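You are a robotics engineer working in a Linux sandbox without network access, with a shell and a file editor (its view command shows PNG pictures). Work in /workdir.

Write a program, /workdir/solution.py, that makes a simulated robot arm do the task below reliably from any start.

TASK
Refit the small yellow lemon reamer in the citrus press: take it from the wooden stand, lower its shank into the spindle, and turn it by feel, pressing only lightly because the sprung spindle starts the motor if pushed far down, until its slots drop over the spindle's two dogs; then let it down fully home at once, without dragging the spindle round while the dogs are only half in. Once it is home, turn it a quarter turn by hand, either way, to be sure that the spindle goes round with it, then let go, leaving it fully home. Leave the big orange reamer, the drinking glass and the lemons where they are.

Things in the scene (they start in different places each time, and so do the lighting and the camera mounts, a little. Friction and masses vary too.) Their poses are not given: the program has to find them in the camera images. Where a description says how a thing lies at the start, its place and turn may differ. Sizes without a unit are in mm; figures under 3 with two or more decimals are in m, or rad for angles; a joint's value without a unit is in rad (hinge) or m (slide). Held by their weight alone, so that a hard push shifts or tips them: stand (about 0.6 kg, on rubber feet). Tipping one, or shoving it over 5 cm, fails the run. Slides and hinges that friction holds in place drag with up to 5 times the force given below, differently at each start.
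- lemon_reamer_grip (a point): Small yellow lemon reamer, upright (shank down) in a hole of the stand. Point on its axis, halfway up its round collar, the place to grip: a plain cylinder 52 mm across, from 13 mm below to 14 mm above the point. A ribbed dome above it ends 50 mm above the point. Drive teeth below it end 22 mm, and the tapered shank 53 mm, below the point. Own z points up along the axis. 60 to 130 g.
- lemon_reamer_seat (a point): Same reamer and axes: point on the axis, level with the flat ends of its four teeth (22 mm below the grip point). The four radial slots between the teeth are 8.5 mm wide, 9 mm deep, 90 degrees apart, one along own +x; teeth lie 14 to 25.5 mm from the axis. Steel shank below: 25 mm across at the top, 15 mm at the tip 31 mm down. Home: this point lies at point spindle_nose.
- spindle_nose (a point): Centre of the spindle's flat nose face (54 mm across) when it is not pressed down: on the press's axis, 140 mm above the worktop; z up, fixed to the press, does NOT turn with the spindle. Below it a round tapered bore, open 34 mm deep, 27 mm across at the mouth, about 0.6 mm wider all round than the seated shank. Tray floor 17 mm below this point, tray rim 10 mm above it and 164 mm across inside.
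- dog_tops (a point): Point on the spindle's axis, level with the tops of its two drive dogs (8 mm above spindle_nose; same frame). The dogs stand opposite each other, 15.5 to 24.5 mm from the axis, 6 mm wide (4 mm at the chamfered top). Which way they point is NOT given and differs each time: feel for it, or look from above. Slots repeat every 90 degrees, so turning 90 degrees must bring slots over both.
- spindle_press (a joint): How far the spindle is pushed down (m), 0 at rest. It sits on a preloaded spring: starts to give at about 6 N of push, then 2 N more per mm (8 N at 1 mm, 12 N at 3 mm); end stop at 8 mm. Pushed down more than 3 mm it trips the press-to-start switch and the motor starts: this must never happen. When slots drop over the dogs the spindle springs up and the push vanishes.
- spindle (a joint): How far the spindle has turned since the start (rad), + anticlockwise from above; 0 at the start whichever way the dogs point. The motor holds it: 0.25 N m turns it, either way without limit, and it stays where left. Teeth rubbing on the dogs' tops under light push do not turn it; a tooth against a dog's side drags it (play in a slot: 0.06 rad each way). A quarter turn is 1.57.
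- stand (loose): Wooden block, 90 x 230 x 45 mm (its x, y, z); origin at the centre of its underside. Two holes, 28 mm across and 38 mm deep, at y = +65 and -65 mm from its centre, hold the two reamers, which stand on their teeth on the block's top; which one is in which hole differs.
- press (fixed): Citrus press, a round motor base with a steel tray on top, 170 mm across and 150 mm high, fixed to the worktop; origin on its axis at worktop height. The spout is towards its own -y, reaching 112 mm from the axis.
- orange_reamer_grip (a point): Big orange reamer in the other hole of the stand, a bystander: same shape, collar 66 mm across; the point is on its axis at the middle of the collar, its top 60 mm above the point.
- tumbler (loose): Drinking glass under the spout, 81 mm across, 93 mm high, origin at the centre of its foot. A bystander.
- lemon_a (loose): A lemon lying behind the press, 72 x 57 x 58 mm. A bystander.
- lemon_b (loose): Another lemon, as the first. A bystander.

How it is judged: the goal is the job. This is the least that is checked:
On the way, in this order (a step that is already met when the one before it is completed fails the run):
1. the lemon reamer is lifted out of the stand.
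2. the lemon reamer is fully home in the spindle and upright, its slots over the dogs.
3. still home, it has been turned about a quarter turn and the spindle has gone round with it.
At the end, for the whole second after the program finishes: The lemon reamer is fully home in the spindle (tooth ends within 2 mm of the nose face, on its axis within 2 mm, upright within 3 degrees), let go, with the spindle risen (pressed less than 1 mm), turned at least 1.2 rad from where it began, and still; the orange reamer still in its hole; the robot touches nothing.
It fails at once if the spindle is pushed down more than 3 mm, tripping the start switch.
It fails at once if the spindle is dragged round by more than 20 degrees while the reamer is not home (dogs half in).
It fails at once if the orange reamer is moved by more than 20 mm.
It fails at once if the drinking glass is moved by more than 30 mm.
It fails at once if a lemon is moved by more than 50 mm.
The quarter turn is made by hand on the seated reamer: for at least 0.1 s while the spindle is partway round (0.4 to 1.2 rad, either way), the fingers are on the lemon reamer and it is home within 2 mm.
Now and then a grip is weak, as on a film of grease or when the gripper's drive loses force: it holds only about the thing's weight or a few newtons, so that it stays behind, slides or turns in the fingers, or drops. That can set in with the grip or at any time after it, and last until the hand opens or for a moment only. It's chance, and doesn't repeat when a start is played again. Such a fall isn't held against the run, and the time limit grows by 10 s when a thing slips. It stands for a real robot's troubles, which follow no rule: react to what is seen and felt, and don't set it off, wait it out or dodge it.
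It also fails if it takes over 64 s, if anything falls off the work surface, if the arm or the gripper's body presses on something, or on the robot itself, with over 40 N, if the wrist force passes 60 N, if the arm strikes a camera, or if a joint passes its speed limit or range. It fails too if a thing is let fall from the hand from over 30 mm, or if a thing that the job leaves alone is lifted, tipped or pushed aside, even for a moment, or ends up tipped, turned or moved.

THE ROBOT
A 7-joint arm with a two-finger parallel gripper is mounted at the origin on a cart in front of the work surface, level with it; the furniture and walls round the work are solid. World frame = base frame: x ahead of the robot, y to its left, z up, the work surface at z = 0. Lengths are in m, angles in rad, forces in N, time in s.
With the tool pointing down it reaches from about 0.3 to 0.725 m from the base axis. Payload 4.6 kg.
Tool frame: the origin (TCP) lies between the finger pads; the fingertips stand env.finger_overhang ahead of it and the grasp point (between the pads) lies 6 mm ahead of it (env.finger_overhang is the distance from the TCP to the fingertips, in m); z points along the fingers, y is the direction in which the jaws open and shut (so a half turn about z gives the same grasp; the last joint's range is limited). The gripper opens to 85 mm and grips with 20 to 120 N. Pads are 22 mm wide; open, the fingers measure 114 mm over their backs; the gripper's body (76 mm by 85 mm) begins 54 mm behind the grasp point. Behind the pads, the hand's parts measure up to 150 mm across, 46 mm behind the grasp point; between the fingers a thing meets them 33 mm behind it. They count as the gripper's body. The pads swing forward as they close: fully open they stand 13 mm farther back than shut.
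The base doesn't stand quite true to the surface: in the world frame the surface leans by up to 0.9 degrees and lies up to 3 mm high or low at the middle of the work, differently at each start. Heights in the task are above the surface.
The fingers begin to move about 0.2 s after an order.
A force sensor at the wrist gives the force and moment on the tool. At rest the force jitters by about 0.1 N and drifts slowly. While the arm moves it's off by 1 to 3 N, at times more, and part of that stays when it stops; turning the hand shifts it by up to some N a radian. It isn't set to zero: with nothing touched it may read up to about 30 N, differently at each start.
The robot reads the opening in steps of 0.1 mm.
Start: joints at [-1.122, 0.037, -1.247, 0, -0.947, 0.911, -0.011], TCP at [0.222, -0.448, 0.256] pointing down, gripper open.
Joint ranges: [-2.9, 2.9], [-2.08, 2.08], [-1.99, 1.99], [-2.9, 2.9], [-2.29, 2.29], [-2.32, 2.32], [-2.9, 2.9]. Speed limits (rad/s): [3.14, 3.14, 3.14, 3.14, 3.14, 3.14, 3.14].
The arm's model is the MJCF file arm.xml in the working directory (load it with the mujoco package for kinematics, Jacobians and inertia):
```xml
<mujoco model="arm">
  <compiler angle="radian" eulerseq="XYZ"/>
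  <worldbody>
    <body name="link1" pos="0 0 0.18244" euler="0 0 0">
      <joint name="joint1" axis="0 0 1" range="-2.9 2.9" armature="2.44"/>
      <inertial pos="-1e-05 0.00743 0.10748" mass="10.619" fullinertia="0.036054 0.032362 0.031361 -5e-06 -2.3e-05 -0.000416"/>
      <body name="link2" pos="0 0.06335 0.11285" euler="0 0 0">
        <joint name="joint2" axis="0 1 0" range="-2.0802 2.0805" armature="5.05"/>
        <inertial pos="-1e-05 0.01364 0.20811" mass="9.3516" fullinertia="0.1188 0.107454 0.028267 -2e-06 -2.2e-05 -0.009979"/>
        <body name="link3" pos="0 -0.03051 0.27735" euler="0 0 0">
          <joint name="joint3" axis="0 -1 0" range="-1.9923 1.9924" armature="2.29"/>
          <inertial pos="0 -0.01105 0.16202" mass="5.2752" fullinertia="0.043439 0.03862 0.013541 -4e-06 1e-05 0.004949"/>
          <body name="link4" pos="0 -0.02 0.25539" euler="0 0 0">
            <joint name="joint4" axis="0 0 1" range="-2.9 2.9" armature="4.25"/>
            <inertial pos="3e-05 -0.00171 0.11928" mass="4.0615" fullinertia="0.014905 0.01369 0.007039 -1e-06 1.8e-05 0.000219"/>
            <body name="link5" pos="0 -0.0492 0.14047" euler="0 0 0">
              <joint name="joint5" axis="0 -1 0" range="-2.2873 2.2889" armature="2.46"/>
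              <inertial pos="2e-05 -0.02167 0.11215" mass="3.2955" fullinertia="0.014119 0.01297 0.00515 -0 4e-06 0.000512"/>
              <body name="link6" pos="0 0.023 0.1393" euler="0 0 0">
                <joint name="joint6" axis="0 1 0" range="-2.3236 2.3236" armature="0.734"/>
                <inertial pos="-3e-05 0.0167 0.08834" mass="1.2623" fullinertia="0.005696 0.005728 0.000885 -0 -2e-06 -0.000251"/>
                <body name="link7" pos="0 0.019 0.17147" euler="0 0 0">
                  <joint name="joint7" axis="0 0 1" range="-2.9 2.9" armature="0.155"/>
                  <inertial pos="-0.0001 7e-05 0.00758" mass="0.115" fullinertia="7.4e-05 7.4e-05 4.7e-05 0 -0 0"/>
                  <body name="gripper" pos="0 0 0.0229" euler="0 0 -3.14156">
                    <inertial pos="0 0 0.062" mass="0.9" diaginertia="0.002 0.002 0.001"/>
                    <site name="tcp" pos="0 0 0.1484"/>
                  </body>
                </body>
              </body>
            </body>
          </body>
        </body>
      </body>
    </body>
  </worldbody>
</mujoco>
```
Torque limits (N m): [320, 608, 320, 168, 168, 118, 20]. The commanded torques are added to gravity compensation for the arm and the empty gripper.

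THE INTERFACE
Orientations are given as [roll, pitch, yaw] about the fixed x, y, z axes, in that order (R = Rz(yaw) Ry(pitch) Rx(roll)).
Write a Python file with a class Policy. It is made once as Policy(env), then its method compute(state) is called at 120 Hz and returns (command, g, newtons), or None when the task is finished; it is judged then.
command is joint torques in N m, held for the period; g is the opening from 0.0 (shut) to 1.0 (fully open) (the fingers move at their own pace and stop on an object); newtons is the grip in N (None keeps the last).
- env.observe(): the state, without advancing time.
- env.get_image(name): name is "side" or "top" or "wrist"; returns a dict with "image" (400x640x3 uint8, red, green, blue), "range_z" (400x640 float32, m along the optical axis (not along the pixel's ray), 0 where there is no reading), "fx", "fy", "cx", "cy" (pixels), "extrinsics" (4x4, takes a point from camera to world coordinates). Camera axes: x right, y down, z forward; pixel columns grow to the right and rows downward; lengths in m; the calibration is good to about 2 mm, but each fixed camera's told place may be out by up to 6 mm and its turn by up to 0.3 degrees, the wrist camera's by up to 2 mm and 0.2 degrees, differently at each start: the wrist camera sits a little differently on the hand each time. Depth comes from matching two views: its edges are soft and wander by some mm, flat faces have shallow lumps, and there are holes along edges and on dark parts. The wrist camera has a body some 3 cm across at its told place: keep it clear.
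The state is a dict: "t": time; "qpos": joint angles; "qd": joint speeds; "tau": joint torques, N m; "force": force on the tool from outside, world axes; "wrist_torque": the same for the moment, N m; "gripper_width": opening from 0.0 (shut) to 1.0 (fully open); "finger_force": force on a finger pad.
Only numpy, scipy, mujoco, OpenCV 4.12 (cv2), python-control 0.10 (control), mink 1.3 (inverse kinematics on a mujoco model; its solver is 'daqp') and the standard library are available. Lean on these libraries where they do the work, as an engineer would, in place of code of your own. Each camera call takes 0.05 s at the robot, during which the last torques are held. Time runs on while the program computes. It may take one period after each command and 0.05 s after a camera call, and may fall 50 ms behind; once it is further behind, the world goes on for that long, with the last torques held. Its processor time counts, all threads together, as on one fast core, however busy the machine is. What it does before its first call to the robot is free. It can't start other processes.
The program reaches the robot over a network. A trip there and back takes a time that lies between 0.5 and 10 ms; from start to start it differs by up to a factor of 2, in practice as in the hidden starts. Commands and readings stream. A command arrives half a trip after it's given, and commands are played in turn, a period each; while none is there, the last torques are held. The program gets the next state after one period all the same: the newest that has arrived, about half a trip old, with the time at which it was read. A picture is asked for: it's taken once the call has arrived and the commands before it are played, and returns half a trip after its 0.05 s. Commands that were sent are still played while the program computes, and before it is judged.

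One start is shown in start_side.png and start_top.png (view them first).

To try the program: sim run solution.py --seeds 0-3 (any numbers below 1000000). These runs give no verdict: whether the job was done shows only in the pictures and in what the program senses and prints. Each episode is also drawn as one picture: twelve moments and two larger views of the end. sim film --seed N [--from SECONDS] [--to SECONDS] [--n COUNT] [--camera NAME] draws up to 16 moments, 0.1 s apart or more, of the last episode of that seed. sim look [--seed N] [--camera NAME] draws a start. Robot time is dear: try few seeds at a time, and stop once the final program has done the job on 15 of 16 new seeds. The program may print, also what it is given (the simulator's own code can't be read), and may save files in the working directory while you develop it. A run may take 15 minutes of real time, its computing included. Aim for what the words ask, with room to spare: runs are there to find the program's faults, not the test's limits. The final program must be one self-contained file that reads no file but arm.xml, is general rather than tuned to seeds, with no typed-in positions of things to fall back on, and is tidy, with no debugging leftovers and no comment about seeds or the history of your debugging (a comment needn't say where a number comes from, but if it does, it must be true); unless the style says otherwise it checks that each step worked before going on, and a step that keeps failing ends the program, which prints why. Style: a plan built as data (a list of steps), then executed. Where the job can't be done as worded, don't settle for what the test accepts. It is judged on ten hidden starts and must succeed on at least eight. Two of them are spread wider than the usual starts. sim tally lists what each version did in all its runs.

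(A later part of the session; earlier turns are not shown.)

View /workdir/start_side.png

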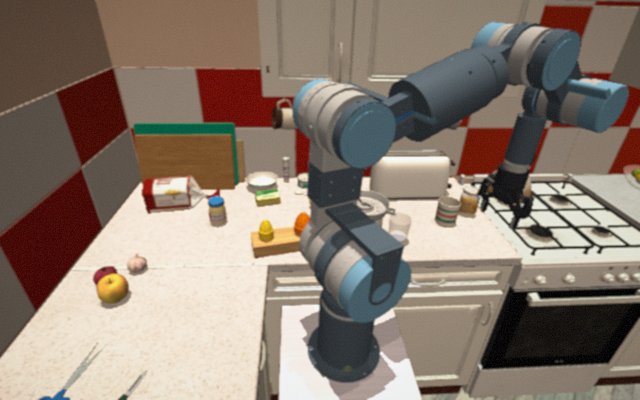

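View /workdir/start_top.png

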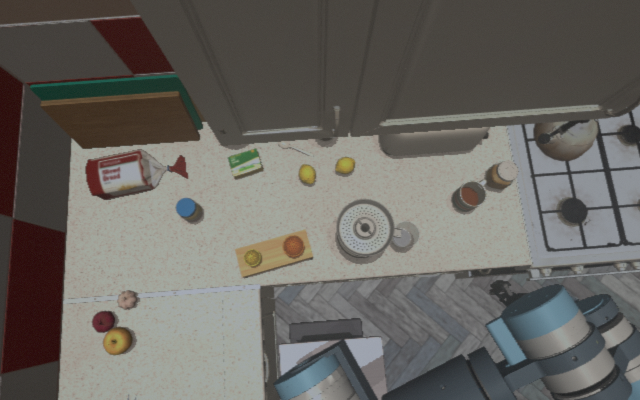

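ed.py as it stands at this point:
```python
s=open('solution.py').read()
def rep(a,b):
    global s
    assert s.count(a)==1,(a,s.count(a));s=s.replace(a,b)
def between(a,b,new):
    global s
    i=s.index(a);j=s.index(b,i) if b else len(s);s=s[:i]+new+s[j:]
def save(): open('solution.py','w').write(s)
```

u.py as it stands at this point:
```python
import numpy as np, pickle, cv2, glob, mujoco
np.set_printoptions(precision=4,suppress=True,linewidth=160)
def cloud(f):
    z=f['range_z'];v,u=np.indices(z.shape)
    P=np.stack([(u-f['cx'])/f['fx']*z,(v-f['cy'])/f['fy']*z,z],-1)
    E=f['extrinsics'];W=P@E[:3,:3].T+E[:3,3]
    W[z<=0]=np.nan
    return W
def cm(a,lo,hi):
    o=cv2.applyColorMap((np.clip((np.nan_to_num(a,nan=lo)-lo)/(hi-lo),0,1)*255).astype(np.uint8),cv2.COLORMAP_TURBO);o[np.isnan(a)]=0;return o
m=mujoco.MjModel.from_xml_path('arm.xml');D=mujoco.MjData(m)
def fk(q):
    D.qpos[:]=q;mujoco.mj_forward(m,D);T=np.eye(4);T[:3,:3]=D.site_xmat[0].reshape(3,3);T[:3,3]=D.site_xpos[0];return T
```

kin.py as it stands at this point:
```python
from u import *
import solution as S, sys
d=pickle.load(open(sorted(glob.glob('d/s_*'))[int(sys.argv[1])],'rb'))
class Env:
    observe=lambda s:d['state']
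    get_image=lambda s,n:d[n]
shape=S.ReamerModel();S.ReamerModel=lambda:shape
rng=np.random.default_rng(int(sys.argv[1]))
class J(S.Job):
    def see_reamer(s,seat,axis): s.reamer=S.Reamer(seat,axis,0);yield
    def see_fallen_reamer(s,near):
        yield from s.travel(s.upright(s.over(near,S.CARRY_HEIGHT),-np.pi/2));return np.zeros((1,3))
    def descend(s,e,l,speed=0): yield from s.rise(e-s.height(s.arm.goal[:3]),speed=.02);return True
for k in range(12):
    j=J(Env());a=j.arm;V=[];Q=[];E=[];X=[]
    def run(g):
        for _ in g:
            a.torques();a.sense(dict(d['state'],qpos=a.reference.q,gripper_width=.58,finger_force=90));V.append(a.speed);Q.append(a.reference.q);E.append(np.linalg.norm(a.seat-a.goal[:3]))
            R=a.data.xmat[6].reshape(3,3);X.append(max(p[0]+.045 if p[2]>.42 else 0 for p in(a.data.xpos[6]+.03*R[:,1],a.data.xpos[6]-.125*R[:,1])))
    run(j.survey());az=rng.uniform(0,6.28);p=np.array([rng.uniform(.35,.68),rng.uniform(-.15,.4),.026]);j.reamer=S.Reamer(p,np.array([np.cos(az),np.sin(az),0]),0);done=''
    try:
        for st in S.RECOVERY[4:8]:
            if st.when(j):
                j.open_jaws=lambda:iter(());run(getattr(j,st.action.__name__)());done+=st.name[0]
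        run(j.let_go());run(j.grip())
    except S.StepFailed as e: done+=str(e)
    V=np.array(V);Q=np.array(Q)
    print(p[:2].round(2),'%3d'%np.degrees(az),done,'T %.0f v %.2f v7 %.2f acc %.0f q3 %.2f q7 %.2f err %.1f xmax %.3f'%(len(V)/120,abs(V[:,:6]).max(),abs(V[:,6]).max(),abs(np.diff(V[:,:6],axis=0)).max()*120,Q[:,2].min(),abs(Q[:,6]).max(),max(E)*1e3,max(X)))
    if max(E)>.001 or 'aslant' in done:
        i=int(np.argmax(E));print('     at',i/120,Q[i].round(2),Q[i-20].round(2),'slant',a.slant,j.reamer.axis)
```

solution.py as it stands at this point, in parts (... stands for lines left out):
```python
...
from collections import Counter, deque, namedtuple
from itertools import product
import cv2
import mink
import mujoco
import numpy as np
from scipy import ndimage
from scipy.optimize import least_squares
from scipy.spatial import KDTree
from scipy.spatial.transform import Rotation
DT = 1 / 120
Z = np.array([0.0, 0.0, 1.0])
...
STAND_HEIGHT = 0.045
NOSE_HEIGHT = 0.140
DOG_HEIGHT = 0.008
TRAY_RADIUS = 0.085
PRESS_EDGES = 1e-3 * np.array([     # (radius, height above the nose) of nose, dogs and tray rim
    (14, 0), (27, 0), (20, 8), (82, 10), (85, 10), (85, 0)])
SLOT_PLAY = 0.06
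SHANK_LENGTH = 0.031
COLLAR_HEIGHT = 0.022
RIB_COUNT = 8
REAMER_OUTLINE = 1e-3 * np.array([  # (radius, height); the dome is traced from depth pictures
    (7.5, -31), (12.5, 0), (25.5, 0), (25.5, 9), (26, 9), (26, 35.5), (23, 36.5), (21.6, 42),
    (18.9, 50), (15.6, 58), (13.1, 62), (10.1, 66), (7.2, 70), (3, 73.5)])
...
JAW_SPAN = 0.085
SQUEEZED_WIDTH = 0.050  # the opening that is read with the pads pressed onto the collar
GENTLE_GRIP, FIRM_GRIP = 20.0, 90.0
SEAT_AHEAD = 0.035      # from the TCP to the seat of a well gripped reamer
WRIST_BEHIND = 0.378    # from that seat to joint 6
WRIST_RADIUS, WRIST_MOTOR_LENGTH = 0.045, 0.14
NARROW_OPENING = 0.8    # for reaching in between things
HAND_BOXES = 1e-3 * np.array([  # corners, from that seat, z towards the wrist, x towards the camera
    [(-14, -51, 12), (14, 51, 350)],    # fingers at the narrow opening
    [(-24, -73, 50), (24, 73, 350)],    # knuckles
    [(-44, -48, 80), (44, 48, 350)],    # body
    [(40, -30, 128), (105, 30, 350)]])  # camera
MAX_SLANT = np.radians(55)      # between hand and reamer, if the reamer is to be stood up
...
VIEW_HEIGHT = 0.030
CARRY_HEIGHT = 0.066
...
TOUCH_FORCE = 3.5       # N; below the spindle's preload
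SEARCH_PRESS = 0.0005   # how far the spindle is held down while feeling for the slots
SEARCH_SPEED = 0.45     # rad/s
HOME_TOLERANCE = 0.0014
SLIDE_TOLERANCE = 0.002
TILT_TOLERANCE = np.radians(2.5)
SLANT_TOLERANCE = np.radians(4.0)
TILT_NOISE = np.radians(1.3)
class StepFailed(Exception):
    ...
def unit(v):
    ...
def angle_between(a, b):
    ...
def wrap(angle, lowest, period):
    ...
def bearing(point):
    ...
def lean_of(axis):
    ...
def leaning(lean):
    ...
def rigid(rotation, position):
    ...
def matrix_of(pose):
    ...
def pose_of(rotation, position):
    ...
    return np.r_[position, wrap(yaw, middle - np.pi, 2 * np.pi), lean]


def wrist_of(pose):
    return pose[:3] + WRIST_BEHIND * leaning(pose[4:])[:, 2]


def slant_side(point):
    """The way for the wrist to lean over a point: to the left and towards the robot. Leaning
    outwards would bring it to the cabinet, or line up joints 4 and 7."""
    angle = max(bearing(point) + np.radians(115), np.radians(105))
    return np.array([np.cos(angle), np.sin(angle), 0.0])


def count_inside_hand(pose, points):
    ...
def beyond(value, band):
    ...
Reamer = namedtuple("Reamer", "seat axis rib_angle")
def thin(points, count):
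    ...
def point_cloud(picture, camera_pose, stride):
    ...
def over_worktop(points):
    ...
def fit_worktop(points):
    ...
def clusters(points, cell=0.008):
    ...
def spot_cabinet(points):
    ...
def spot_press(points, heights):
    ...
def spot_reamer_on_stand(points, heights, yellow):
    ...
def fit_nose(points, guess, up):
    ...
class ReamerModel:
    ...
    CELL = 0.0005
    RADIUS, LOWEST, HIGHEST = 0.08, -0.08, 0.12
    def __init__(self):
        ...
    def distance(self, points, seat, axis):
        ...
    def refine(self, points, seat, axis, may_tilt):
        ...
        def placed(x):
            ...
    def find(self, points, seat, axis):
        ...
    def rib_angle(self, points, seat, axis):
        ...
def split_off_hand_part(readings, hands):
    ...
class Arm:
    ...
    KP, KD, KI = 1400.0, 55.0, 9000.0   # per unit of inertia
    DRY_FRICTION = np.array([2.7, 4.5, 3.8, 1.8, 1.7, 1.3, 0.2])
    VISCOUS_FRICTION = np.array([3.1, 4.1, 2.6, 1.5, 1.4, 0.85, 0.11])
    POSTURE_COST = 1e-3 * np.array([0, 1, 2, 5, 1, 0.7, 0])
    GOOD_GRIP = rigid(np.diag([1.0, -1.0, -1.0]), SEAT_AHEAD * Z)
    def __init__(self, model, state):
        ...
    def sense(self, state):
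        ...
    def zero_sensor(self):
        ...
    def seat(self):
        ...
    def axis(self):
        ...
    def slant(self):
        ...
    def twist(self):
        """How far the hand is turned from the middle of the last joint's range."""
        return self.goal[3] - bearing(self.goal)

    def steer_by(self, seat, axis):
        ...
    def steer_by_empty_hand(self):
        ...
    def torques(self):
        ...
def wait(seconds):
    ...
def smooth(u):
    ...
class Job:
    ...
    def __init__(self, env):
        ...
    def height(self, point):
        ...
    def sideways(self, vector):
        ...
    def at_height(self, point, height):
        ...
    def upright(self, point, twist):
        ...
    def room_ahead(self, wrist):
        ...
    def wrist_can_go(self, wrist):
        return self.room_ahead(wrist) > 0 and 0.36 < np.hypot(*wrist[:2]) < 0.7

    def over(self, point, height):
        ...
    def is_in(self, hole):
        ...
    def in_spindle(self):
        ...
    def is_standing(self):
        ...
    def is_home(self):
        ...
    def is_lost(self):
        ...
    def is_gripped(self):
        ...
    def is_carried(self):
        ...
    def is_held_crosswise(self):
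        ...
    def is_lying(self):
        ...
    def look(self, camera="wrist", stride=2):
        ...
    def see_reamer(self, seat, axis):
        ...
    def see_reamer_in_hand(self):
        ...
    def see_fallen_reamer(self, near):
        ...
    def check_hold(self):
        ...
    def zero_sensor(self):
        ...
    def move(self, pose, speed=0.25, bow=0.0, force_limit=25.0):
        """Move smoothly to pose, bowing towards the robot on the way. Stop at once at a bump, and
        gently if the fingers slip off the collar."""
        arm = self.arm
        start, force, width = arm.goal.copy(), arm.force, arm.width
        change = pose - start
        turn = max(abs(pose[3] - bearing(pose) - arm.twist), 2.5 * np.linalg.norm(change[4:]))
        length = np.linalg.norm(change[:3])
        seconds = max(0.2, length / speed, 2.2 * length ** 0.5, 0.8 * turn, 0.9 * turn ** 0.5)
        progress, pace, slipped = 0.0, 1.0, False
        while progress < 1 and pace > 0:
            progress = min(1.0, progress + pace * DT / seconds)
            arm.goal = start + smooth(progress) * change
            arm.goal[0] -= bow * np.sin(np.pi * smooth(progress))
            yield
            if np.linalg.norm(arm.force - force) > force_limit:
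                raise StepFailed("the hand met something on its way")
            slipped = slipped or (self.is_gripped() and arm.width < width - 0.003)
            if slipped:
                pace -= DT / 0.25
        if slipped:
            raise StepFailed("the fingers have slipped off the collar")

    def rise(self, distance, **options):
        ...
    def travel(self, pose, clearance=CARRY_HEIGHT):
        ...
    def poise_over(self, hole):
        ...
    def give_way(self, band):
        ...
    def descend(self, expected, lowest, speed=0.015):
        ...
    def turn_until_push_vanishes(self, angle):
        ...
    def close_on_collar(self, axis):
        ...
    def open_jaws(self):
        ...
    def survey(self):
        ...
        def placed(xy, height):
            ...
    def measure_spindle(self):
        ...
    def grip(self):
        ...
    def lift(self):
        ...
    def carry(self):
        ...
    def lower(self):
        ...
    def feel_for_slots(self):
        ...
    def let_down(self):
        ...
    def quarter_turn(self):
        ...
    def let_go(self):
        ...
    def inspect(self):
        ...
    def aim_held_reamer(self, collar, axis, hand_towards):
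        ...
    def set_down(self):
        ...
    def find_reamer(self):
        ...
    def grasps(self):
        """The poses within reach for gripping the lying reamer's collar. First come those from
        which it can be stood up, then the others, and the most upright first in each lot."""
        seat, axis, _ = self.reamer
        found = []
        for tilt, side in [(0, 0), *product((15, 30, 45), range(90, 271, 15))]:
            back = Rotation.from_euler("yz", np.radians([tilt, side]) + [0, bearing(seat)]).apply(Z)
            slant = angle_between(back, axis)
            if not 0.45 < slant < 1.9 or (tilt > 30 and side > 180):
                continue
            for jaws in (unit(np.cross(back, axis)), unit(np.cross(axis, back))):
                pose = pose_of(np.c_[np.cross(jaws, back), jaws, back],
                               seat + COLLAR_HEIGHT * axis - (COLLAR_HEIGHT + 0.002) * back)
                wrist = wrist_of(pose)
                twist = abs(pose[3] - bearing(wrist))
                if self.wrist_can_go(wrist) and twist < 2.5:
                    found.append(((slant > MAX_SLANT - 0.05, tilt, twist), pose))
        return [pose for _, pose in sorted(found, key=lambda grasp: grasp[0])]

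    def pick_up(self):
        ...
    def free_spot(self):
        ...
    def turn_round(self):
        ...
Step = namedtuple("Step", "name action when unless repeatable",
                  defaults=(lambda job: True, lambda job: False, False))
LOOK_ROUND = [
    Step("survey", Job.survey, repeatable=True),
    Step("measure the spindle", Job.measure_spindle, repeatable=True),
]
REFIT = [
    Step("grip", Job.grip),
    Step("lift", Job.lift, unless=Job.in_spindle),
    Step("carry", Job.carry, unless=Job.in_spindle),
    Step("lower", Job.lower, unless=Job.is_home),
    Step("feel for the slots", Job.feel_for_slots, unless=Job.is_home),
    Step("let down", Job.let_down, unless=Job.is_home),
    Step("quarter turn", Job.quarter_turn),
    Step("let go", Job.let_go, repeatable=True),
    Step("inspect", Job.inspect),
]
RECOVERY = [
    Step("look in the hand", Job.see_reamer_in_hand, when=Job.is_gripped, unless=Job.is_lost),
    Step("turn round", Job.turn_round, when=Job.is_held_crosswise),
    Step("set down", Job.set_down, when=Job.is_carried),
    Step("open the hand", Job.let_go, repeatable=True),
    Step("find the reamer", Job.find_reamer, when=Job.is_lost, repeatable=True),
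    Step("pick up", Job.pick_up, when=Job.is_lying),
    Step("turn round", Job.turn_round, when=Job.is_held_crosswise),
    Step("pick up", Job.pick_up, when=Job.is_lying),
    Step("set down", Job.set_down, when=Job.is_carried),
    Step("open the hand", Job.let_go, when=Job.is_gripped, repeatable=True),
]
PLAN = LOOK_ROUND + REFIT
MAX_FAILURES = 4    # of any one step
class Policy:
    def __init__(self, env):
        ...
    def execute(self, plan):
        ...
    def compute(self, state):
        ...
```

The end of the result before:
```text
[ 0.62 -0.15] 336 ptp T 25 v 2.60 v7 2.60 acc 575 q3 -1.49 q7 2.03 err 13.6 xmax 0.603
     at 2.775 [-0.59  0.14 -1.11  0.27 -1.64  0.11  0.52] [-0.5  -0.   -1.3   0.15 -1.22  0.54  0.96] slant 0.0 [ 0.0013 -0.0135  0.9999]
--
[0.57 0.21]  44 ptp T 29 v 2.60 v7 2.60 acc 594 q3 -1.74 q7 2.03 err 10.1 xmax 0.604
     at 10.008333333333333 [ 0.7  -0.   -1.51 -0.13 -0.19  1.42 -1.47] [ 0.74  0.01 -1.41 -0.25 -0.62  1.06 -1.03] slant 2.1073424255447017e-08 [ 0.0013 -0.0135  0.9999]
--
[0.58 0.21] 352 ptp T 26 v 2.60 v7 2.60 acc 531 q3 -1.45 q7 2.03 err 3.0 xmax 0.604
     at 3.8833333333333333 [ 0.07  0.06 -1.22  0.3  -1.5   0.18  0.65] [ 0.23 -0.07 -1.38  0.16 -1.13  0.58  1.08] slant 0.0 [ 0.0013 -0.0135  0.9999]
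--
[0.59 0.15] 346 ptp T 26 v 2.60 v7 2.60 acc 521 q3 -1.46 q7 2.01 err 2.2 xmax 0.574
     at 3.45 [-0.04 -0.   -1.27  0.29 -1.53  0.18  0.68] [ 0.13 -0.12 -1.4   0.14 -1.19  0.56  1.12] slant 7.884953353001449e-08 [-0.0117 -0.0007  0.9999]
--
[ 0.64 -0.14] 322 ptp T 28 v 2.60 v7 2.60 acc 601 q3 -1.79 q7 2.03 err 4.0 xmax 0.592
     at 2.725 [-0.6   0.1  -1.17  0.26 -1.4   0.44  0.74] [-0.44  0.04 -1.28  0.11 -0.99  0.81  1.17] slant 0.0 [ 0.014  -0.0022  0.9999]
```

```bash
cd /workdir; python - <<'E'
from ed import *
rep('''        turn = max(abs(pose[3] - bearing(pose) - arm.twist), 2.5 * np.linalg.norm(change[4:]))
''','''        tilting = np.linalg.norm(change[4:])
        turn = max(abs(twist_of(pose) - twist_of(start)) + tilting, 2.5 * tilting)
''')
rep("def slant_side(",'''def twist_of(pose):
    """About how far the last joint is from the middle of its range."""
    return pose[3] - bearing(wrist_of(pose))


def slant_side(''')
rep('''                wrist = wrist_of(pose)
                twist = abs(pose[3] - bearing(wrist))
                if self.wrist_can_go(wrist) and''','''                twist = abs(twist_of(pose))
                if self.wrist_can_go(wrist_of(pose)) and''')
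rep("0.36 < np.hypot","0.38 < np.hypot")
rep("(tilt > 30 and side > 180)","(tilt > 30 and side > 150)")
rep('''"""How far the hand is turned from the middle of the last joint's range."""''','''"""How far the controlled frame is turned from pointing away from the robot's base."""''')
save()
E
sed -i 's/def see_fallen_reamer(s,near):/&\n        s.reamer=s.reamer._replace(axis=S.unit(s.sideways(s.reamer.axis)))/' kin.py
for i in 0 1 3 5; do python kin.py $i > k$i.txt 2>&1 & done; wait; cat k?.txt
python -c "
from u import *
import solution as S
for fn in glob.glob('d/r_*'):
    log,im,ev,nose,up=pickle.load(open(fn,'rb'));P,y=S.point_cloud(im[0],im[0]['extrinsics'],1);k=S.over_worktop(P)&(P[:,2]<.2);P=P[k];n,o=S.fit_worktop(P);print((S.spot_press(P,P@n-o)-nose[:2])*1e3)"
```

```text
[ 0.44 -0.13] 229 ptp T 25 v 1.10 v7 2.33 acc 4 q3 -1.58 q7 1.55 err 0.0 xmax 0.604
[0.62 0.35]   5 the hand cannot get at the fallen reamer T 4 v 1.34 v7 1.24 acc 2 q3 -1.49 q7 1.55 err 0.0 xmax 0.598
[0.59 0.15] 218 ptp T 26 v 1.17 v7 2.13 acc 3 q3 -1.43 q7 1.55 err 0.0 xmax 0.604
[ 0.62 -0.15] 336 ptp T 28 v 1.55 v7 2.34 acc 4 q3 -1.49 q7 2.03 err 0.0 xmax 0.603
[0.36 0.25] 308 ptp T 28 v 1.44 v7 2.34 acc 4 q3 -1.60 q7 2.03 err 0.0 xmax 0.604
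[0.63 0.15]  63 ptp T 29 v 1.20 v7 2.34 acc 4 q3 -1.50 q7 2.03 err 0.0 xmax 0.604
[ 0.49 -0.13] 107 p T 13 v 1.03 v7 1.78 acc 3 q3 -1.48 q7 1.72 err 0.0 xmax 0.605
[0.57 0.21]  44 ptp T 29 v 1.25 v7 2.34 acc 3 q3 -1.46 q7 2.03 err 0.0 xmax 0.604
[0.48 0.4 ] 221 ptp T 26 v 1.39 v7 2.00 acc 4 q3 -1.51 q7 1.55 err 0.0 xmax 0.604
[0.58 0.21] 352 ptp T 29 v 1.23 v7 2.34 acc 4 q3 -1.47 q7 2.03 err 0.0 xmax 0.604
[ 0.48 -0.08] 247 ptp T 26 v 1.07 v7 2.38 acc 4 q3 -1.52 q7 1.55 err 0.0 xmax 0.604
[0.52 0.02] 259 ptp T 26 v 1.06 v7 2.38 acc 4 q3 -1.43 q7 1.55 err 0.0 xmax 0.604
[ 0.66 -0.07] 184 ptp T 27 v 1.14 v7 1.69 acc 4 q3 -1.88 q7 1.58 err 0.0 xmax 0.575
[0.45 0.08] 341 ptp T 28 v 1.18 v7 2.34 acc 4 q3 -1.88 q7 2.00 err 0.0 xmax 0.540
[0.49 0.15] 297 ptp T 29 v 1.20 v7 2.34 acc 14 q3 -1.88 q7 2.01 err 0.0 xmax 0.576
[0.6  0.15]   9 ptp T 29 v 1.21 v7 2.34 acc 4 q3 -1.88 q7 2.01 err 0.0 xmax 0.575
[0.61 0.02] 118 p T 15 v 1.62 v7 1.63 acc 4 q3 -1.66 q7 1.56 err 0.0 xmax 0.653
[0.39 0.07] 163 ptp T 25 v 1.36 v7 2.14 acc 4 q3 -1.88 q7 1.57 err 0.0 xmax 0.535
[0.44 0.26]  73 ptp T 29 v 1.38 v7 2.34 acc 4 q3 -1.88 q7 2.01 err 0.0 xmax 0.564
[0.51 0.39] 100 ptp T 30 v 1.45 v7 2.22 acc 4 q3 -1.88 q7 1.88 err 0.0 xmax 0.586
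[0.59 0.15] 346 ptp T 29 v 1.20 v7 2.34 acc 4 q3 -1.88 q7 2.01 err 0.0 xmax 0.574
[0.4  0.38]  99 ptp T 30 v 1.54 v7 2.34 acc 4 q3 -1.88 q7 2.01 err 0.0 xmax 0.546
[0.39 0.19] 185 ptp T 25 v 1.50 v7 2.26 acc 4 q3 -1.88 q7 1.57 err 0.0 xmax 0.535
[0.55 0.35] 279 ptp T 28 v 1.37 v7 1.88 acc 4 q3 -1.88 q7 1.57 err 0.0 xmax 0.579
[0.43 0.29]  30 ptp T 28 v 1.35 v7 2.38 acc 4 q3 -1.62 q7 2.23 err 0.0 xmax 0.577
[0.38 0.09] 209 ptp T 25 v 1.34 v7 2.09 acc 4 q3 -1.74 q7 1.67 err 0.0 xmax 0.563
[0.4  0.25] 172 p T 14 v 1.49 v7 1.71 acc 4 q3 -1.78 q7 1.65 err 0.0 xmax 0.522
[0.48 0.13]  40 ptp T 28 v 1.20 v7 2.37 acc 4 q3 -1.62 q7 2.23 err 0.0 xmax 0.582
[0.54 0.26] 154 p T 15 v 1.30 v7 1.65 acc 3 q3 -1.46 q7 1.56 err 0.0 xmax 0.648
[0.44 0.21] 344 ptp T 28 v 1.26 v7 2.37 acc 4 q3 -1.62 q7 2.24 err 0.0 xmax 0.571
[ 0.45 -0.15] 250 ptp T 26 v 1.16 v7 2.34 acc 4 q3 -1.62 q7 2.24 err 0.0 xmax 0.563
[0.45 0.02] 350 ptp T 27 v 1.16 v7 2.34 acc 4 q3 -1.62 q7 2.24 err 0.0 xmax 0.563
[0.54 0.11] 320 ptp T 28 v 1.17 v7 2.29 acc 8 q3 -1.65 q7 2.18 err 0.0 xmax 0.583
[0.36 0.24] 278 ptp T 26 v 1.47 v7 2.34 acc 4 q3 -1.64 q7 1.67 err 0.0 xmax 0.563
[0.38 0.21] 134 p T 15 v 1.51 v7 1.67 acc 4 q3 -1.83 q7 1.55 err 0.0 xmax 0.493
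[0.42 0.2 ] 335 ptp T 28 v 1.29 v7 2.37 acc 4 q3 -1.62 q7 2.24 err 0.0 xmax 0.563
[0.62 0.13] 289 ptp T 28 v 1.48 v7 2.15 acc 10 q3 -1.46 q7 1.84 err 0.0 xmax 0.593
[0.37 0.06] 102 p T 14 v 1.35 v7 1.71 acc 4 q3 -1.73 q7 1.55 err 0.0 xmax 0.446
[ 0.36 -0.12] 146 ptp T 25 v 2.20 v7 2.09 acc 4 q3 -1.71 q7 1.56 err 0.0 xmax 0.552
[ 0.57 -0.02] 359 ptp T 27 v 1.05 v7 2.34 acc 5 q3 -1.50 q7 2.03 err 0.0 xmax 0.590
[0.67 0.34] 156 p T 15 v 2.28 v7 1.99 acc 10 q3 -1.49 q7 1.56 err 0.1 xmax 0.788
[0.48 0.12] 303 ptp T 27 v 1.16 v7 2.34 acc 9 q3 -1.47 q7 2.03 err 0.0 xmax 0.574
[0.37 0.16] 243 ptp T 25 v 1.40 v7 2.34 acc 4 q3 -1.72 q7 1.56 err 0.0 xmax 0.552
[ 0.64 -0.11]  97 p T 15 v 2.18 v7 1.61 acc 6 q3 -1.59 q7 1.56 err 0.0 xmax 0.695
[ 0.64 -0.02] 244 ptp T 26 v 1.03 v7 2.22 acc 4 q3 -1.42 q7 1.56 err 0.0 xmax 0.590
[ 0.64 -0.14] 322 ptp T 28 v 1.47 v7 2.34 acc 5 q3 -1.45 q7 2.03 err 0.0 xmax 0.592
[0.35 0.13] 254 ptp T 28 v 1.40 v7 1.99 acc 4 q3 -1.69 q7 1.58 err 0.0 xmax 0.552
[0.42 0.03] 157 ptp T 24 v 1.26 v7 2.15 acc 4 q3 -1.69 q7 1.56 err 0.0 xmax 0.552
[ 2.3537 -8.8953]
[-1.7456  3.828 ]
[ 5.9352 -1.5075]
[ 2.0697 -3.3088]
[ 1.8571 -3.96  ]
[-1.8635 -2.6715]
[ 2.9404 -1.5592]
[ 6.1421 -5.1443]
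[ 3.5945 -5.0585]
[9.5014 1.179 ]
```

```bash
cd /workdir; sed -i 's/RECOVERY\[4:8\]/RECOVERY[5:9]/' kin.py; for i in 0 1 3 5; do python kin.py $i > k$i.txt 2>&1 & done; wait; cat k?.txt | python -c "
import sys,re,collections
L=sys.stdin.read().splitlines();print(collections.Counter(re.search(r'\] +\d+ (.*) T',l).group(1) for l in L))
for k in('T','v','v7','acc','q3','q7','err','xmax'): print(k,max(abs(float(re.search(' '+k+r' (\S+)',l).group(1))) for l in L))"
sed -i 's/T-.2+.06/T-.2+.085/' inj.py
cat solution.py devtail.py inj.py > dev.py; echo "VERB=False;DROPS={31134:('carry',.35,.63),30848:('carry',1.05,.63),27688:('carry',.3,-.62)}" >> dev.py; for s in 1 4 8; do sim run dev.py --seeds $s; done
```

```text
Counter({'ptps': 39, 'ps': 8, 'the hand cannot get at the fallen reamer': 1})
T 35.0
v 2.2
v7 2.38
acc 14.0
q3 1.9
q7 2.24
err 0.0
xmax 0.611
seed 1: ran (64.21 s, 0.4 s of it while the program computed)
  peaks (forces smoothed over 0.04 s; joint_speed as a share of its limit): {'wrist_N': 9.83, 'joint_speed': 0.81}
  printed:
    Step 'carry' failed at 12.8 s: the reamer is not where it should be.
    d/r_31134.pkl [(0.0, 'survey'), (0.3, 'measure the spindle'), (4.7, 'grip'), (9.7, 'lift'), (11.3, 'carry'), (13.1, 'open the hand'), (13.8, 'find the reamer'), (18.3, 'pick up'), (25.1, 'turn round'), (32.4, 'pick up'), (41.2, 'set down'), (48.3, 'open the hand'), (49.4, 'grip'), (54.0, 'lower'), (55.3, 'feel for the slots'), (59.0, 'let down'), (60.0, 'quarter turn')]
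seed 1 drawn, picture: /workdir/pics/film_38_1.png
1 run
seed 4: ran (31.46 s, 0.16 s of it while the program computed)
  peaks (forces smoothed over 0.04 s; joint_speed as a share of its limit): {'wrist_N': 4.8, 'joint_speed': 0.74}
  printed:
    Step 'lift' failed at 10.9 s: the reamer has slid 15.5 mm in the fingers and leans 0 degrees.
    Step 'carry' failed at 19.1 s: the reamer is not where it should be.
    Step 'pick up' failed at 25.2 s: the hand cannot get at the fallen reamer.
    Step 'pick up' failed at 26.8 s: the hand cannot get at the fallen reamer.
    Step 'pick up' failed at 28.4 s: the hand cannot get at the fallen reamer.
    Step 'pick up' failed at 30.0 s: the hand cannot get at the fallen reamer.
    Giving up: step 'pick up' keeps failing.
    d/r_30848.pkl [(0.0, 'survey'), (0.3, 'measure the spindle'), (5.1, 'grip'), (10.3, 'lift'), (11.2, 'look in the hand'), (11.3, 'open the hand'), (12.5, 'grip'), (15.7, 'lift'), (17.3, 'carry'), (19.3, 'open the hand'), (20.0, 'find the reamer'), (24.2, 'pick up'), (25.5, 'open the hand'), (25.7, 'pick up'), (27.1, 'open the hand'), (27.3, 'pick up'), (28.7, 'open the hand'), (28.9, 'pick up')]
seed 4 drawn, picture: /workdir/pics/film_39_4.png
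1 run
seed 8: ran (19.12 s, 0.07 s of it while the program computed)
  peaks (forces smoothed over 0.04 s; joint_speed as a share of its limit): {'wrist_N': 4.4, 'joint_speed': 0.74}
  printed:
    Step 'carry' failed at 12.1 s: the fingers have slipped off the collar.
    Step 'look in the hand' failed at 12.6 s: the reamer is not where it should be.
    Step 'find the reamer' failed at 16.5 s: the reamer is nowhere within reach.
    Step 'find the reamer' failed at 16.9 s: the reamer is nowhere within reach.
    Step 'find the reamer' failed at 17.3 s: the reamer is nowhere within reach.
    Step 'find the reamer' failed at 17.7 s: the reamer is nowhere within reach.
    Giving up: step 'find the reamer' keeps failing.
    d/r_27688.pkl [(0.0, 'survey'), (0.3, 'measure the spindle'), (5.1, 'grip'), (9.8, 'lift'), (11.4, 'carry'), (12.4, 'look in the hand'), (12.8, 'open the hand'), (13.8, 'find the reamer'), (16.8, 'find the reamer'), (17.2, 'find the reamer'), (17.6, 'find the reamer')]
seed 8 drawn, picture: /workdir/pics/film_40_8.png
1 run
```

```bash
cd /workdir; sim film --seed 8 --from 11.6 --to 13.1 --n 12 --camera wrist; cp $(ls -t pics/* | head -1) m.png; python -c "
import cv2,numpy as np
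cv2.imwrite('p.png',np.vstack([cv2.imread('pics/'+n)[675:] for n in('film_38_1.png','film_39_4.png','film_40_8.png')]))"
```

View /workdir/m.png

View /workdir/p.png

```text
picture: /workdir/pics/part_4_8.png
```

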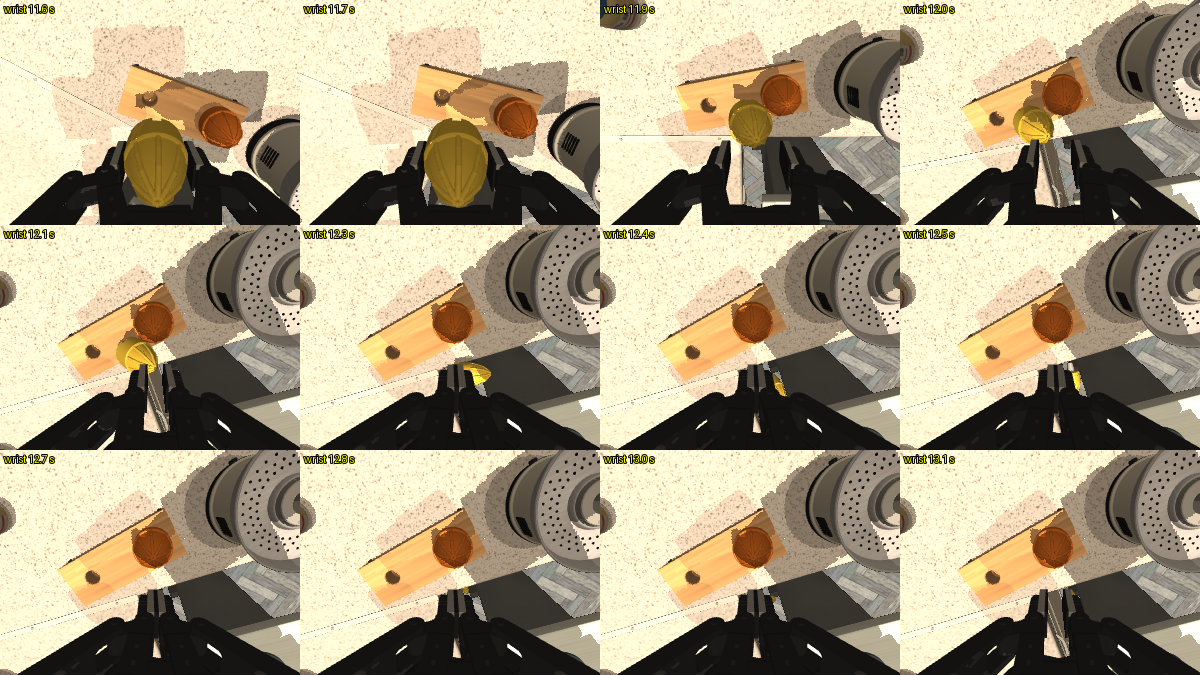

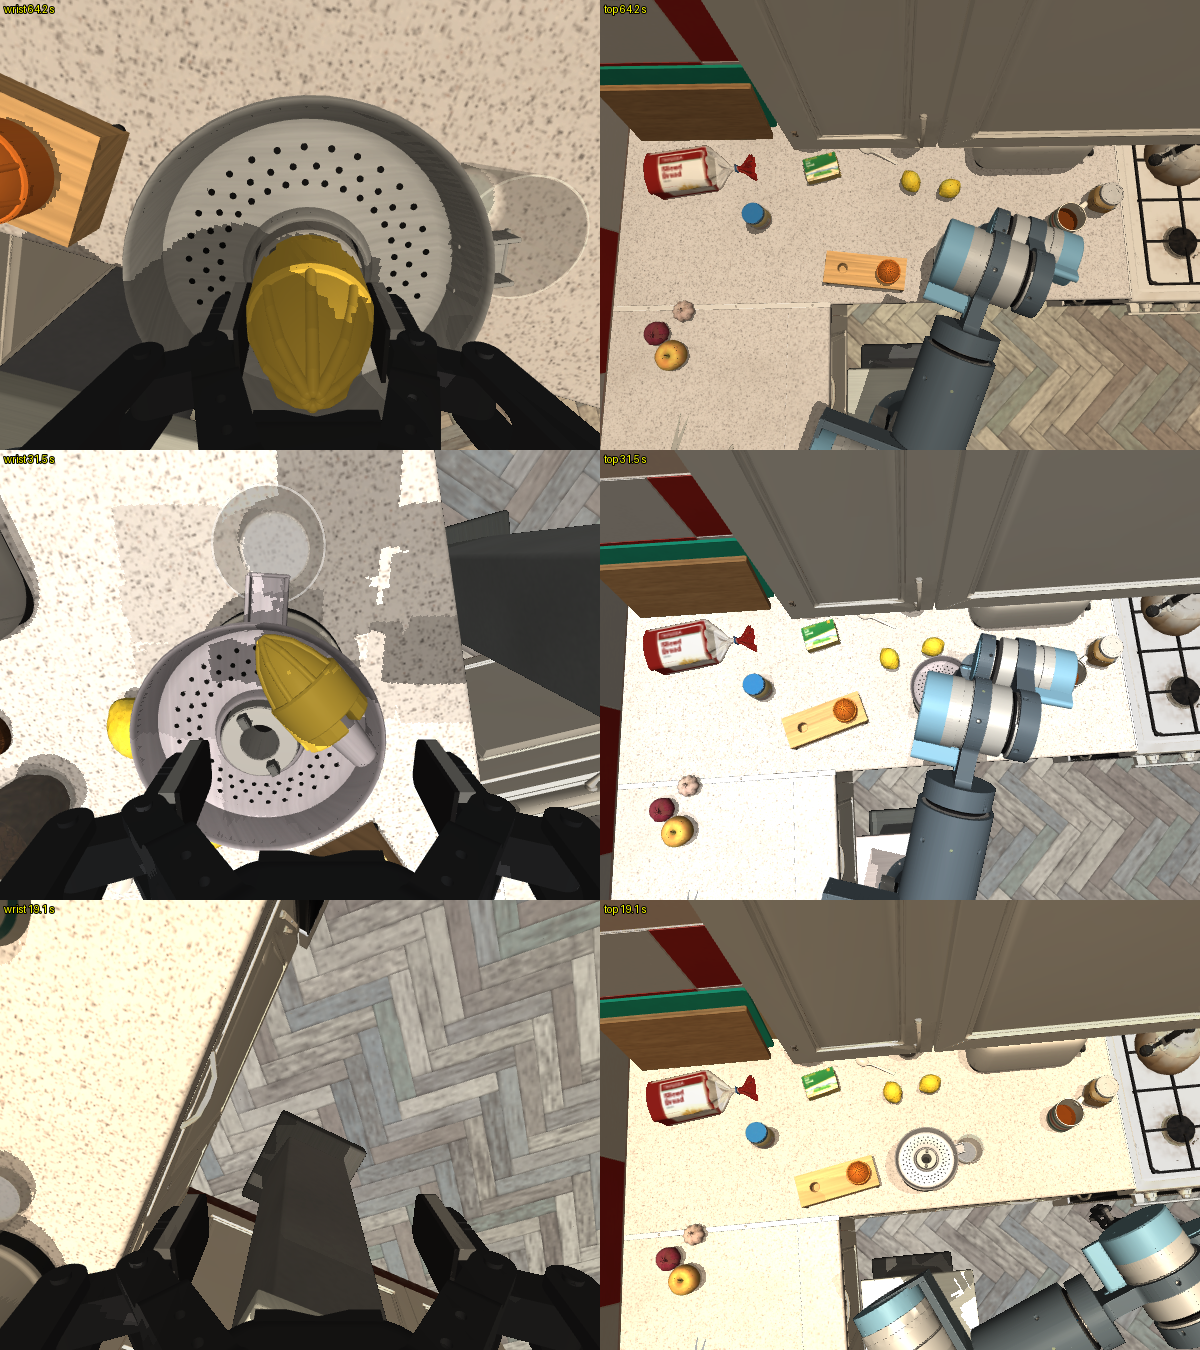

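```bash
cd /workdir; sed -n '/def quarter_turn/,$p' solution.py; awk 'length>100' solution.py; python -m pyflakes solution.py 2>&1 | head; python - <<'E'
import re
s=open('solution.py').read()
print([n for n in set(re.findall(r'\b[A-Z][A-Z_]+\b',s))|set(re.findall(r'def (\w+)',s)) if len(re.findall(r'\b'+n+r'\b',s))<2])
E
```

```bash
cd /workdir; sim run solution.py --seeds 100-107
```

```text
    def quarter_turn(self):
        """Turn the seated reamer in strokes shorter than the ribs' spacing, so that the ribs show
        how far it really went. The drag that ends when the hand eases back is the spindle's."""
        arm = self.arm
        yield from self.rise(0.0003)
        yield from self.zero_sensor()
        self.way = self.way or (1.0 if arm.twist < 0.9 else -1.0)
        remaining = max(np.pi / 2 + SLOT_PLAY - self.turned, 3 * SLOT_PLAY)
        count = int(np.ceil(remaining / 0.56))
        for _ in range(count):
            stroke, ribs = remaining / count, self.reamer.rib_angle
            for share in np.diff(smooth(np.linspace(0, 1, round(1.0 / DT)))):
                arm.goal[3] += self.way * stroke * share
                self.give_way(4.0)
                yield
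            yield from self.see_reamer(self.nose, self.up)
            went = wrap(self.way * (self.reamer.rib_angle - ribs), -0.12, 2 * np.pi / RIB_COUNT)
            self.turned += went
            if not self.is_home():
                raise StepFailed("the reamer rose off the nose")
            if went < stroke - 0.1:
                raise StepFailed(f"the reamer turned {stroke - went:.2f} rad in the fingers")
        arm.zero_sensor()
        yield from self.move(arm.goal - [0, 0, 0, self.way * SLOT_PLAY, 0, 0])
        yield from wait(0.15)
        if self.way * arm.moment @ self.up < 0.12:
            raise StepFailed("the spindle was not felt to go round")

    def let_go(self):
        """Open the hand and draw it up clear of the reamer."""
        yield from self.open_jaws()
        self.first_hold = None
        self.arm.steer_by_empty_hand()
        yield from self.rise(min(0.07, 0.08 - self.height(self.arm.goal[:3])), speed=0.1)

    def inspect(self):
        yield from self.see_reamer(self.nose, self.up)
        if not self.is_home():
            raise StepFailed("the reamer did not stay home")
        print(f"Done: the reamer is home ({1e3 * self.height(self.reamer.seat):+.1f} mm) "
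              f"and has turned {self.turned:.2f} rad with the spindle.")

    # The steps of the recovery.

    def aim_held_reamer(self, collar, axis, hand_towards):
        """Take the reamer, high up, to over the given place for its collar and turn it to lie
        along axis, with the hand pointing as nearly as it can towards the given side."""
        arm = self.arm
        hold = np.linalg.inv(arm.GOOD_GRIP) @ arm.seat_in_hand
        rotation = Rotation.align_vectors([axis, hand_towards], [hold[:3, 2], Z],
                                          weights=[np.inf, 1])[0].as_matrix()
        collar = self.at_height(collar, CARRY_HEIGHT + COLLAR_HEIGHT + 0.01)
        pose = pose_of(rotation, collar - rotation @ hold[:3] @ [0, 0, COLLAR_HEIGHT, 1])
        arm.steer_by_empty_hand()
        try:
            yield from self.travel(pose, self.height(pose[:3]))
        finally:
            held = arm.hand @ arm.GOOD_GRIP @ hold
            arm.steer_by(held[:3, 3], held[:3, 2])

    def set_down(self):
        """Stand the carried reamer in the nearer hole, or in the spindle if it is held aslant."""
        arm = self.arm
        if arm.slant > MAX_SLANT:
            raise StepFailed("the reamer is held too much aslant to be stood up")
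        if arm.slant > 0.4:
            hole = self.nose
            yield from self.aim_held_reamer(hole, self.up, slant_side(hole))
        else:
            hole = min(self.nose, self.stand_hole,
                       key=lambda point: np.linalg.norm(self.sideways(point - arm.seat)))
            twist = np.clip(arm.twist, -np.pi / 2, np.pi / 2)
            yield from self.travel(self.upright(self.at_height(hole, CARRY_HEIGHT), twist))
        yield from self.poise_over(hole)
        yield from self.zero_sensor()
        level = self.height(hole)
        yield from self.descend(level + DOG_HEIGHT, level - 0.001, speed=0.025)
        yield from self.see_reamer_in_hand()
        if not self.is_standing():
            raise StepFailed("the shank did not go into the hole")

    def find_reamer(self):
        """Look from above for yellow where there was nothing before, then look closer."""
        yield from self.travel(self.parked)
        points, yellow = yield from self.look("top", stride=1)
        points = points[yellow & over_worktop(points)]
        points = points[(self.height(points) > 0.02 - NOSE_HEIGHT) & (self.height(points) < 0.09)]
        new = max(clusters(points[self.scenery.query(points)[0] > 0.008]), key=len, default=[])
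        if len(new) < 40:
            raise StepFailed("the reamer is nowhere within reach")
        yield from self.see_fallen_reamer(np.median(new, axis=0))

    def grasps(self):
        """The poses within reach for gripping the lying reamer's collar. First come those from
        which it can be stood up, then the others, and the most upright first in each lot."""
        seat, axis, _ = self.reamer
        found = []
        for tilt, side in [(0, 0), *product((15, 30, 45), range(90, 271, 15))]:
            back = Rotation.from_euler("yz", np.radians([tilt, side]) + [0, bearing(seat)]).apply(Z)
            slant = angle_between(back, axis)
            if not 0.45 < slant < 1.9 or (tilt > 30 and side > 150):
                continue
            for jaws in (unit(np.cross(back, axis)), unit(np.cross(axis, back))):
                pose = pose_of(np.c_[np.cross(jaws, back), jaws, back],
                               seat + COLLAR_HEIGHT * axis - (COLLAR_HEIGHT + 0.002) * back)
                twist = abs(twist_of(pose))
                if self.wrist_can_go(wrist_of(pose)) and twist < 2.5:
                    found.append(((slant > MAX_SLANT - 0.05, tilt, twist), pose))
        return [pose for _, pose in sorted(found, key=lambda grasp: grasp[0])]

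    def pick_up(self):
        """Grip the lying reamer in a way that keeps the hand clear of everything else."""
        arm = self.arm
        around = yield from self.see_fallen_reamer(self.reamer.seat + 0.03 * self.reamer.axis)
        for pose in self.grasps():
            yield
            if count_inside_hand(pose, around) < 3:
                break
        else:
            raise StepFailed("the hand cannot get at the fallen reamer")
        arm.opening = NARROW_OPENING
        yield from self.travel(np.r_[pose[:3] + 0.06 * unit(wrist_of(pose) - pose[:3]), pose[3:]])
        yield from self.move(pose, speed=0.07, force_limit=8.0)
        yield from self.close_on_collar(self.reamer.axis)

    def free_spot(self):
        """The clearest place on the worktop, allowing for a hand that comes in at a slant."""
        spots = [self.at_height(np.array([x, y, 0.0]), REAMER_OUTLINE[:, 0].max() - NOSE_HEIGHT)
                 for x, y in product(np.arange(0.38, 0.58, 0.02), np.arange(-0.2, 0.44, 0.02))]
        spots = np.array([spot for spot in spots
                          if self.room_ahead(spot) > 0 and 0.43 < np.hypot(*spot[:2]) < 0.58])
        slants = np.array([unit(slant_side(spot) + self.up) for spot in spots])
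        gaps = [self.scenery.query(spots + reach * back, distance_upper_bound=0.15)[0]
                for reach, back in product((0.0, 0.07, 0.14), (self.up, slants))]
        return spots[np.argmax(np.min(gaps, axis=0))]

    def turn_round(self):
        """Lay the reamer on a free spot, with its dome where a slanting hand can come from. It
        goes down dome first if the hand would otherwise have to lean outwards."""
        spot, dip = self.free_spot(), max(0.0, self.arm.slant - np.pi / 2)
        axis = np.cos(dip) * unit(self.sideways(slant_side(spot))) - np.sin(dip) * self.up
        yield from self.aim_held_reamer(spot, axis, self.up)
        yield from self.see_reamer_in_hand()
        level = np.max(REAMER_OUTLINE @ [np.cos(dip), np.sin(dip)]) - NOSE_HEIGHT
        yield from self.rise(level + 0.01 - self.height(self.arm.goal[:3]))
        yield from self.zero_sensor()
        if not (yield from self.descend(level, level - 0.005)):
            raise StepFailed("the reamer was not felt to land on the worktop")
        yield from self.see_reamer_in_hand()
        yield from self.let_go()


# -------------------------------------------------------------------------------------- plan

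# A step is passed over if `when` does not hold or `unless` does. One that fails is just done again
# if it is `repeatable`; otherwise RECOVERY is done and then REFIT from its beginning.
Step = namedtuple("Step", "name action when unless repeatable",
                  defaults=(lambda job: True, lambda job: False, False))

LOOK_ROUND = [
    Step("survey", Job.survey, repeatable=True),
    Step("measure the spindle", Job.measure_spindle, repeatable=True),
]
REFIT = [
    Step("grip", Job.grip),
    Step("lift", Job.lift, unless=Job.in_spindle),
    Step("carry", Job.carry, unless=Job.in_spindle),
    Step("lower", Job.lower, unless=Job.is_home),
    Step("feel for the slots", Job.feel_for_slots, unless=Job.is_home),
    Step("let down", Job.let_down, unless=Job.is_home),
    Step("quarter turn", Job.quarter_turn),
    Step("let go", Job.let_go, repeatable=True),
    Step("inspect", Job.inspect),
]
RECOVERY = [
    Step("look in the hand", Job.see_reamer_in_hand, when=Job.is_gripped, unless=Job.is_lost),
    Step("turn round", Job.turn_round, when=Job.is_held_crosswise),
    Step("set down", Job.set_down, when=Job.is_carried),
    Step("open the hand", Job.let_go, repeatable=True),
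    Step("find the reamer", Job.find_reamer, when=Job.is_lost, repeatable=True),
    Step("pick up", Job.pick_up, when=Job.is_lying),
    Step("turn round", Job.turn_round, when=Job.is_held_crosswise),
    Step("pick up", Job.pick_up, when=Job.is_lying),
    Step("set down", Job.set_down, when=Job.is_carried),
    Step("open the hand", Job.let_go, when=Job.is_gripped, repeatable=True),
]
PLAN = LOOK_ROUND + REFIT
MAX_FAILURES = 4    # of any one step


class Policy:
    def __init__(self, env):
        self.job = Job(env)
        self.run = self.execute(PLAN)

    def execute(self, plan):
        queue, failures = deque(plan), Counter()
        while queue:
            step = queue.popleft()
            if step.unless(self.job) or not step.when(self.job):
                continue
            try:
                yield from step.action(self.job)
            except StepFailed as reason:
                failures[step.name] += 1
                print(f"Step '{step.name}' failed at {self.job.arm.state['t']:.1f} s: {reason}.")
                if failures[step.name] == MAX_FAILURES:
                    print(f"Giving up: step '{step.name}' keeps failing.")
                    return
                queue = deque([step, *queue] if step.repeatable else RECOVERY + REFIT)
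                yield from wait(0.25)   # for the arm to come to rest

    def compute(self, state):
        arm = self.job.arm
        arm.sense(state)
        try:
            next(self.run)
        except StopIteration:
            return None
        return arm.torques(), arm.opening, arm.grip_force
['TCP', 'compute']
```

```text
seed 100: ran (25.54 s)
  peaks (forces smoothed over 0.04 s; joint_speed as a share of its limit): {'wrist_N': 7.44, 'joint_speed': 0.75}
  printed:
    Done: the reamer is home (+0.1 mm) and has turned 1.62 rad with the spindle.
seed 101: ran (28.47 s)
  peaks (forces smoothed over 0.04 s; joint_speed as a share of its limit): {'wrist_N': 6.28, 'joint_speed': 0.74}
  printed:
    Done: the reamer is home (+0.1 mm) and has turned 1.63 rad with the spindle.
seed 102: ran (34.37 s)
  peaks (forces smoothed over 0.04 s; joint_speed as a share of its limit): {'wrist_N': 6.75, 'joint_speed': 0.76}
  printed:
    Step 'grip' failed at 10.1 s: the grip has sunk to 21 N.
    Step 'lift' failed at 15.3 s: the reamer has slid 3.8 mm in the fingers and leans 0 degrees.
    Done: the reamer is home (+0.0 mm) and has turned 1.63 rad with the spindle.
seed 103: ran (26.02 s)
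  peaks (forces smoothed over 0.04 s; joint_speed as a share of its limit): {'wrist_N': 7.23, 'joint_speed': 0.74}
  printed:
    Done: the reamer is home (+0.4 mm) and has turned 1.63 rad with the spindle.
seed 104: ran (32.21 s)
  peaks (forces smoothed over 0.04 s; joint_speed as a share of its limit): {'wrist_N': 6.45, 'joint_speed': 0.74}
  printed:
    Step 'grip' failed at 10.4 s: the grip has sunk to 9 N.
    Done: the reamer is home (+0.1 mm) and has turned 1.63 rad with the spindle.
seed 105: ran (25.83 s)
  peaks (forces smoothed over 0.04 s; joint_speed as a share of its limit): {'wrist_N': 6.51, 'joint_speed': 0.74}
  printed:
    Done: the reamer is home (+0.1 mm) and has turned 1.63 rad with the spindle.
seed 106: ran (25.66 s)
  peaks (forces smoothed over 0.04 s; joint_speed as a share of its limit): {'wrist_N': 5.43, 'joint_speed': 0.74}
  printed:
    Done: the reamer is home (+0.0 mm) and has turned 1.62 rad with the spindle.
seed 107: ran (25.75 s)
  peaks (forces smoothed over 0.04 s; joint_speed as a share of its limit): {'wrist_N': 6.43, 'joint_speed': 0.74}
  printed:
    Done: the reamer is home (+0.0 mm) and has turned 1.62 rad with the spindle.
seed 100 drawn, picture: /workdir/pics/film_48_100.png
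seed 101 drawn, picture: /workdir/pics/film_48_101.png
seed 102 drawn, picture: /workdir/pics/film_48_102.png
seed 103 drawn, picture: /workdir/pics/film_48_103.png
seed 104 drawn, picture: /workdir/pics/film_48_104.png
seed 105 drawn, picture: /workdir/pics/film_48_105.png
seed 106 drawn, picture: /workdir/pics/film_48_106.png
seed 107 drawn, picture: /workdir/pics/film_48_107.png
8 run
```

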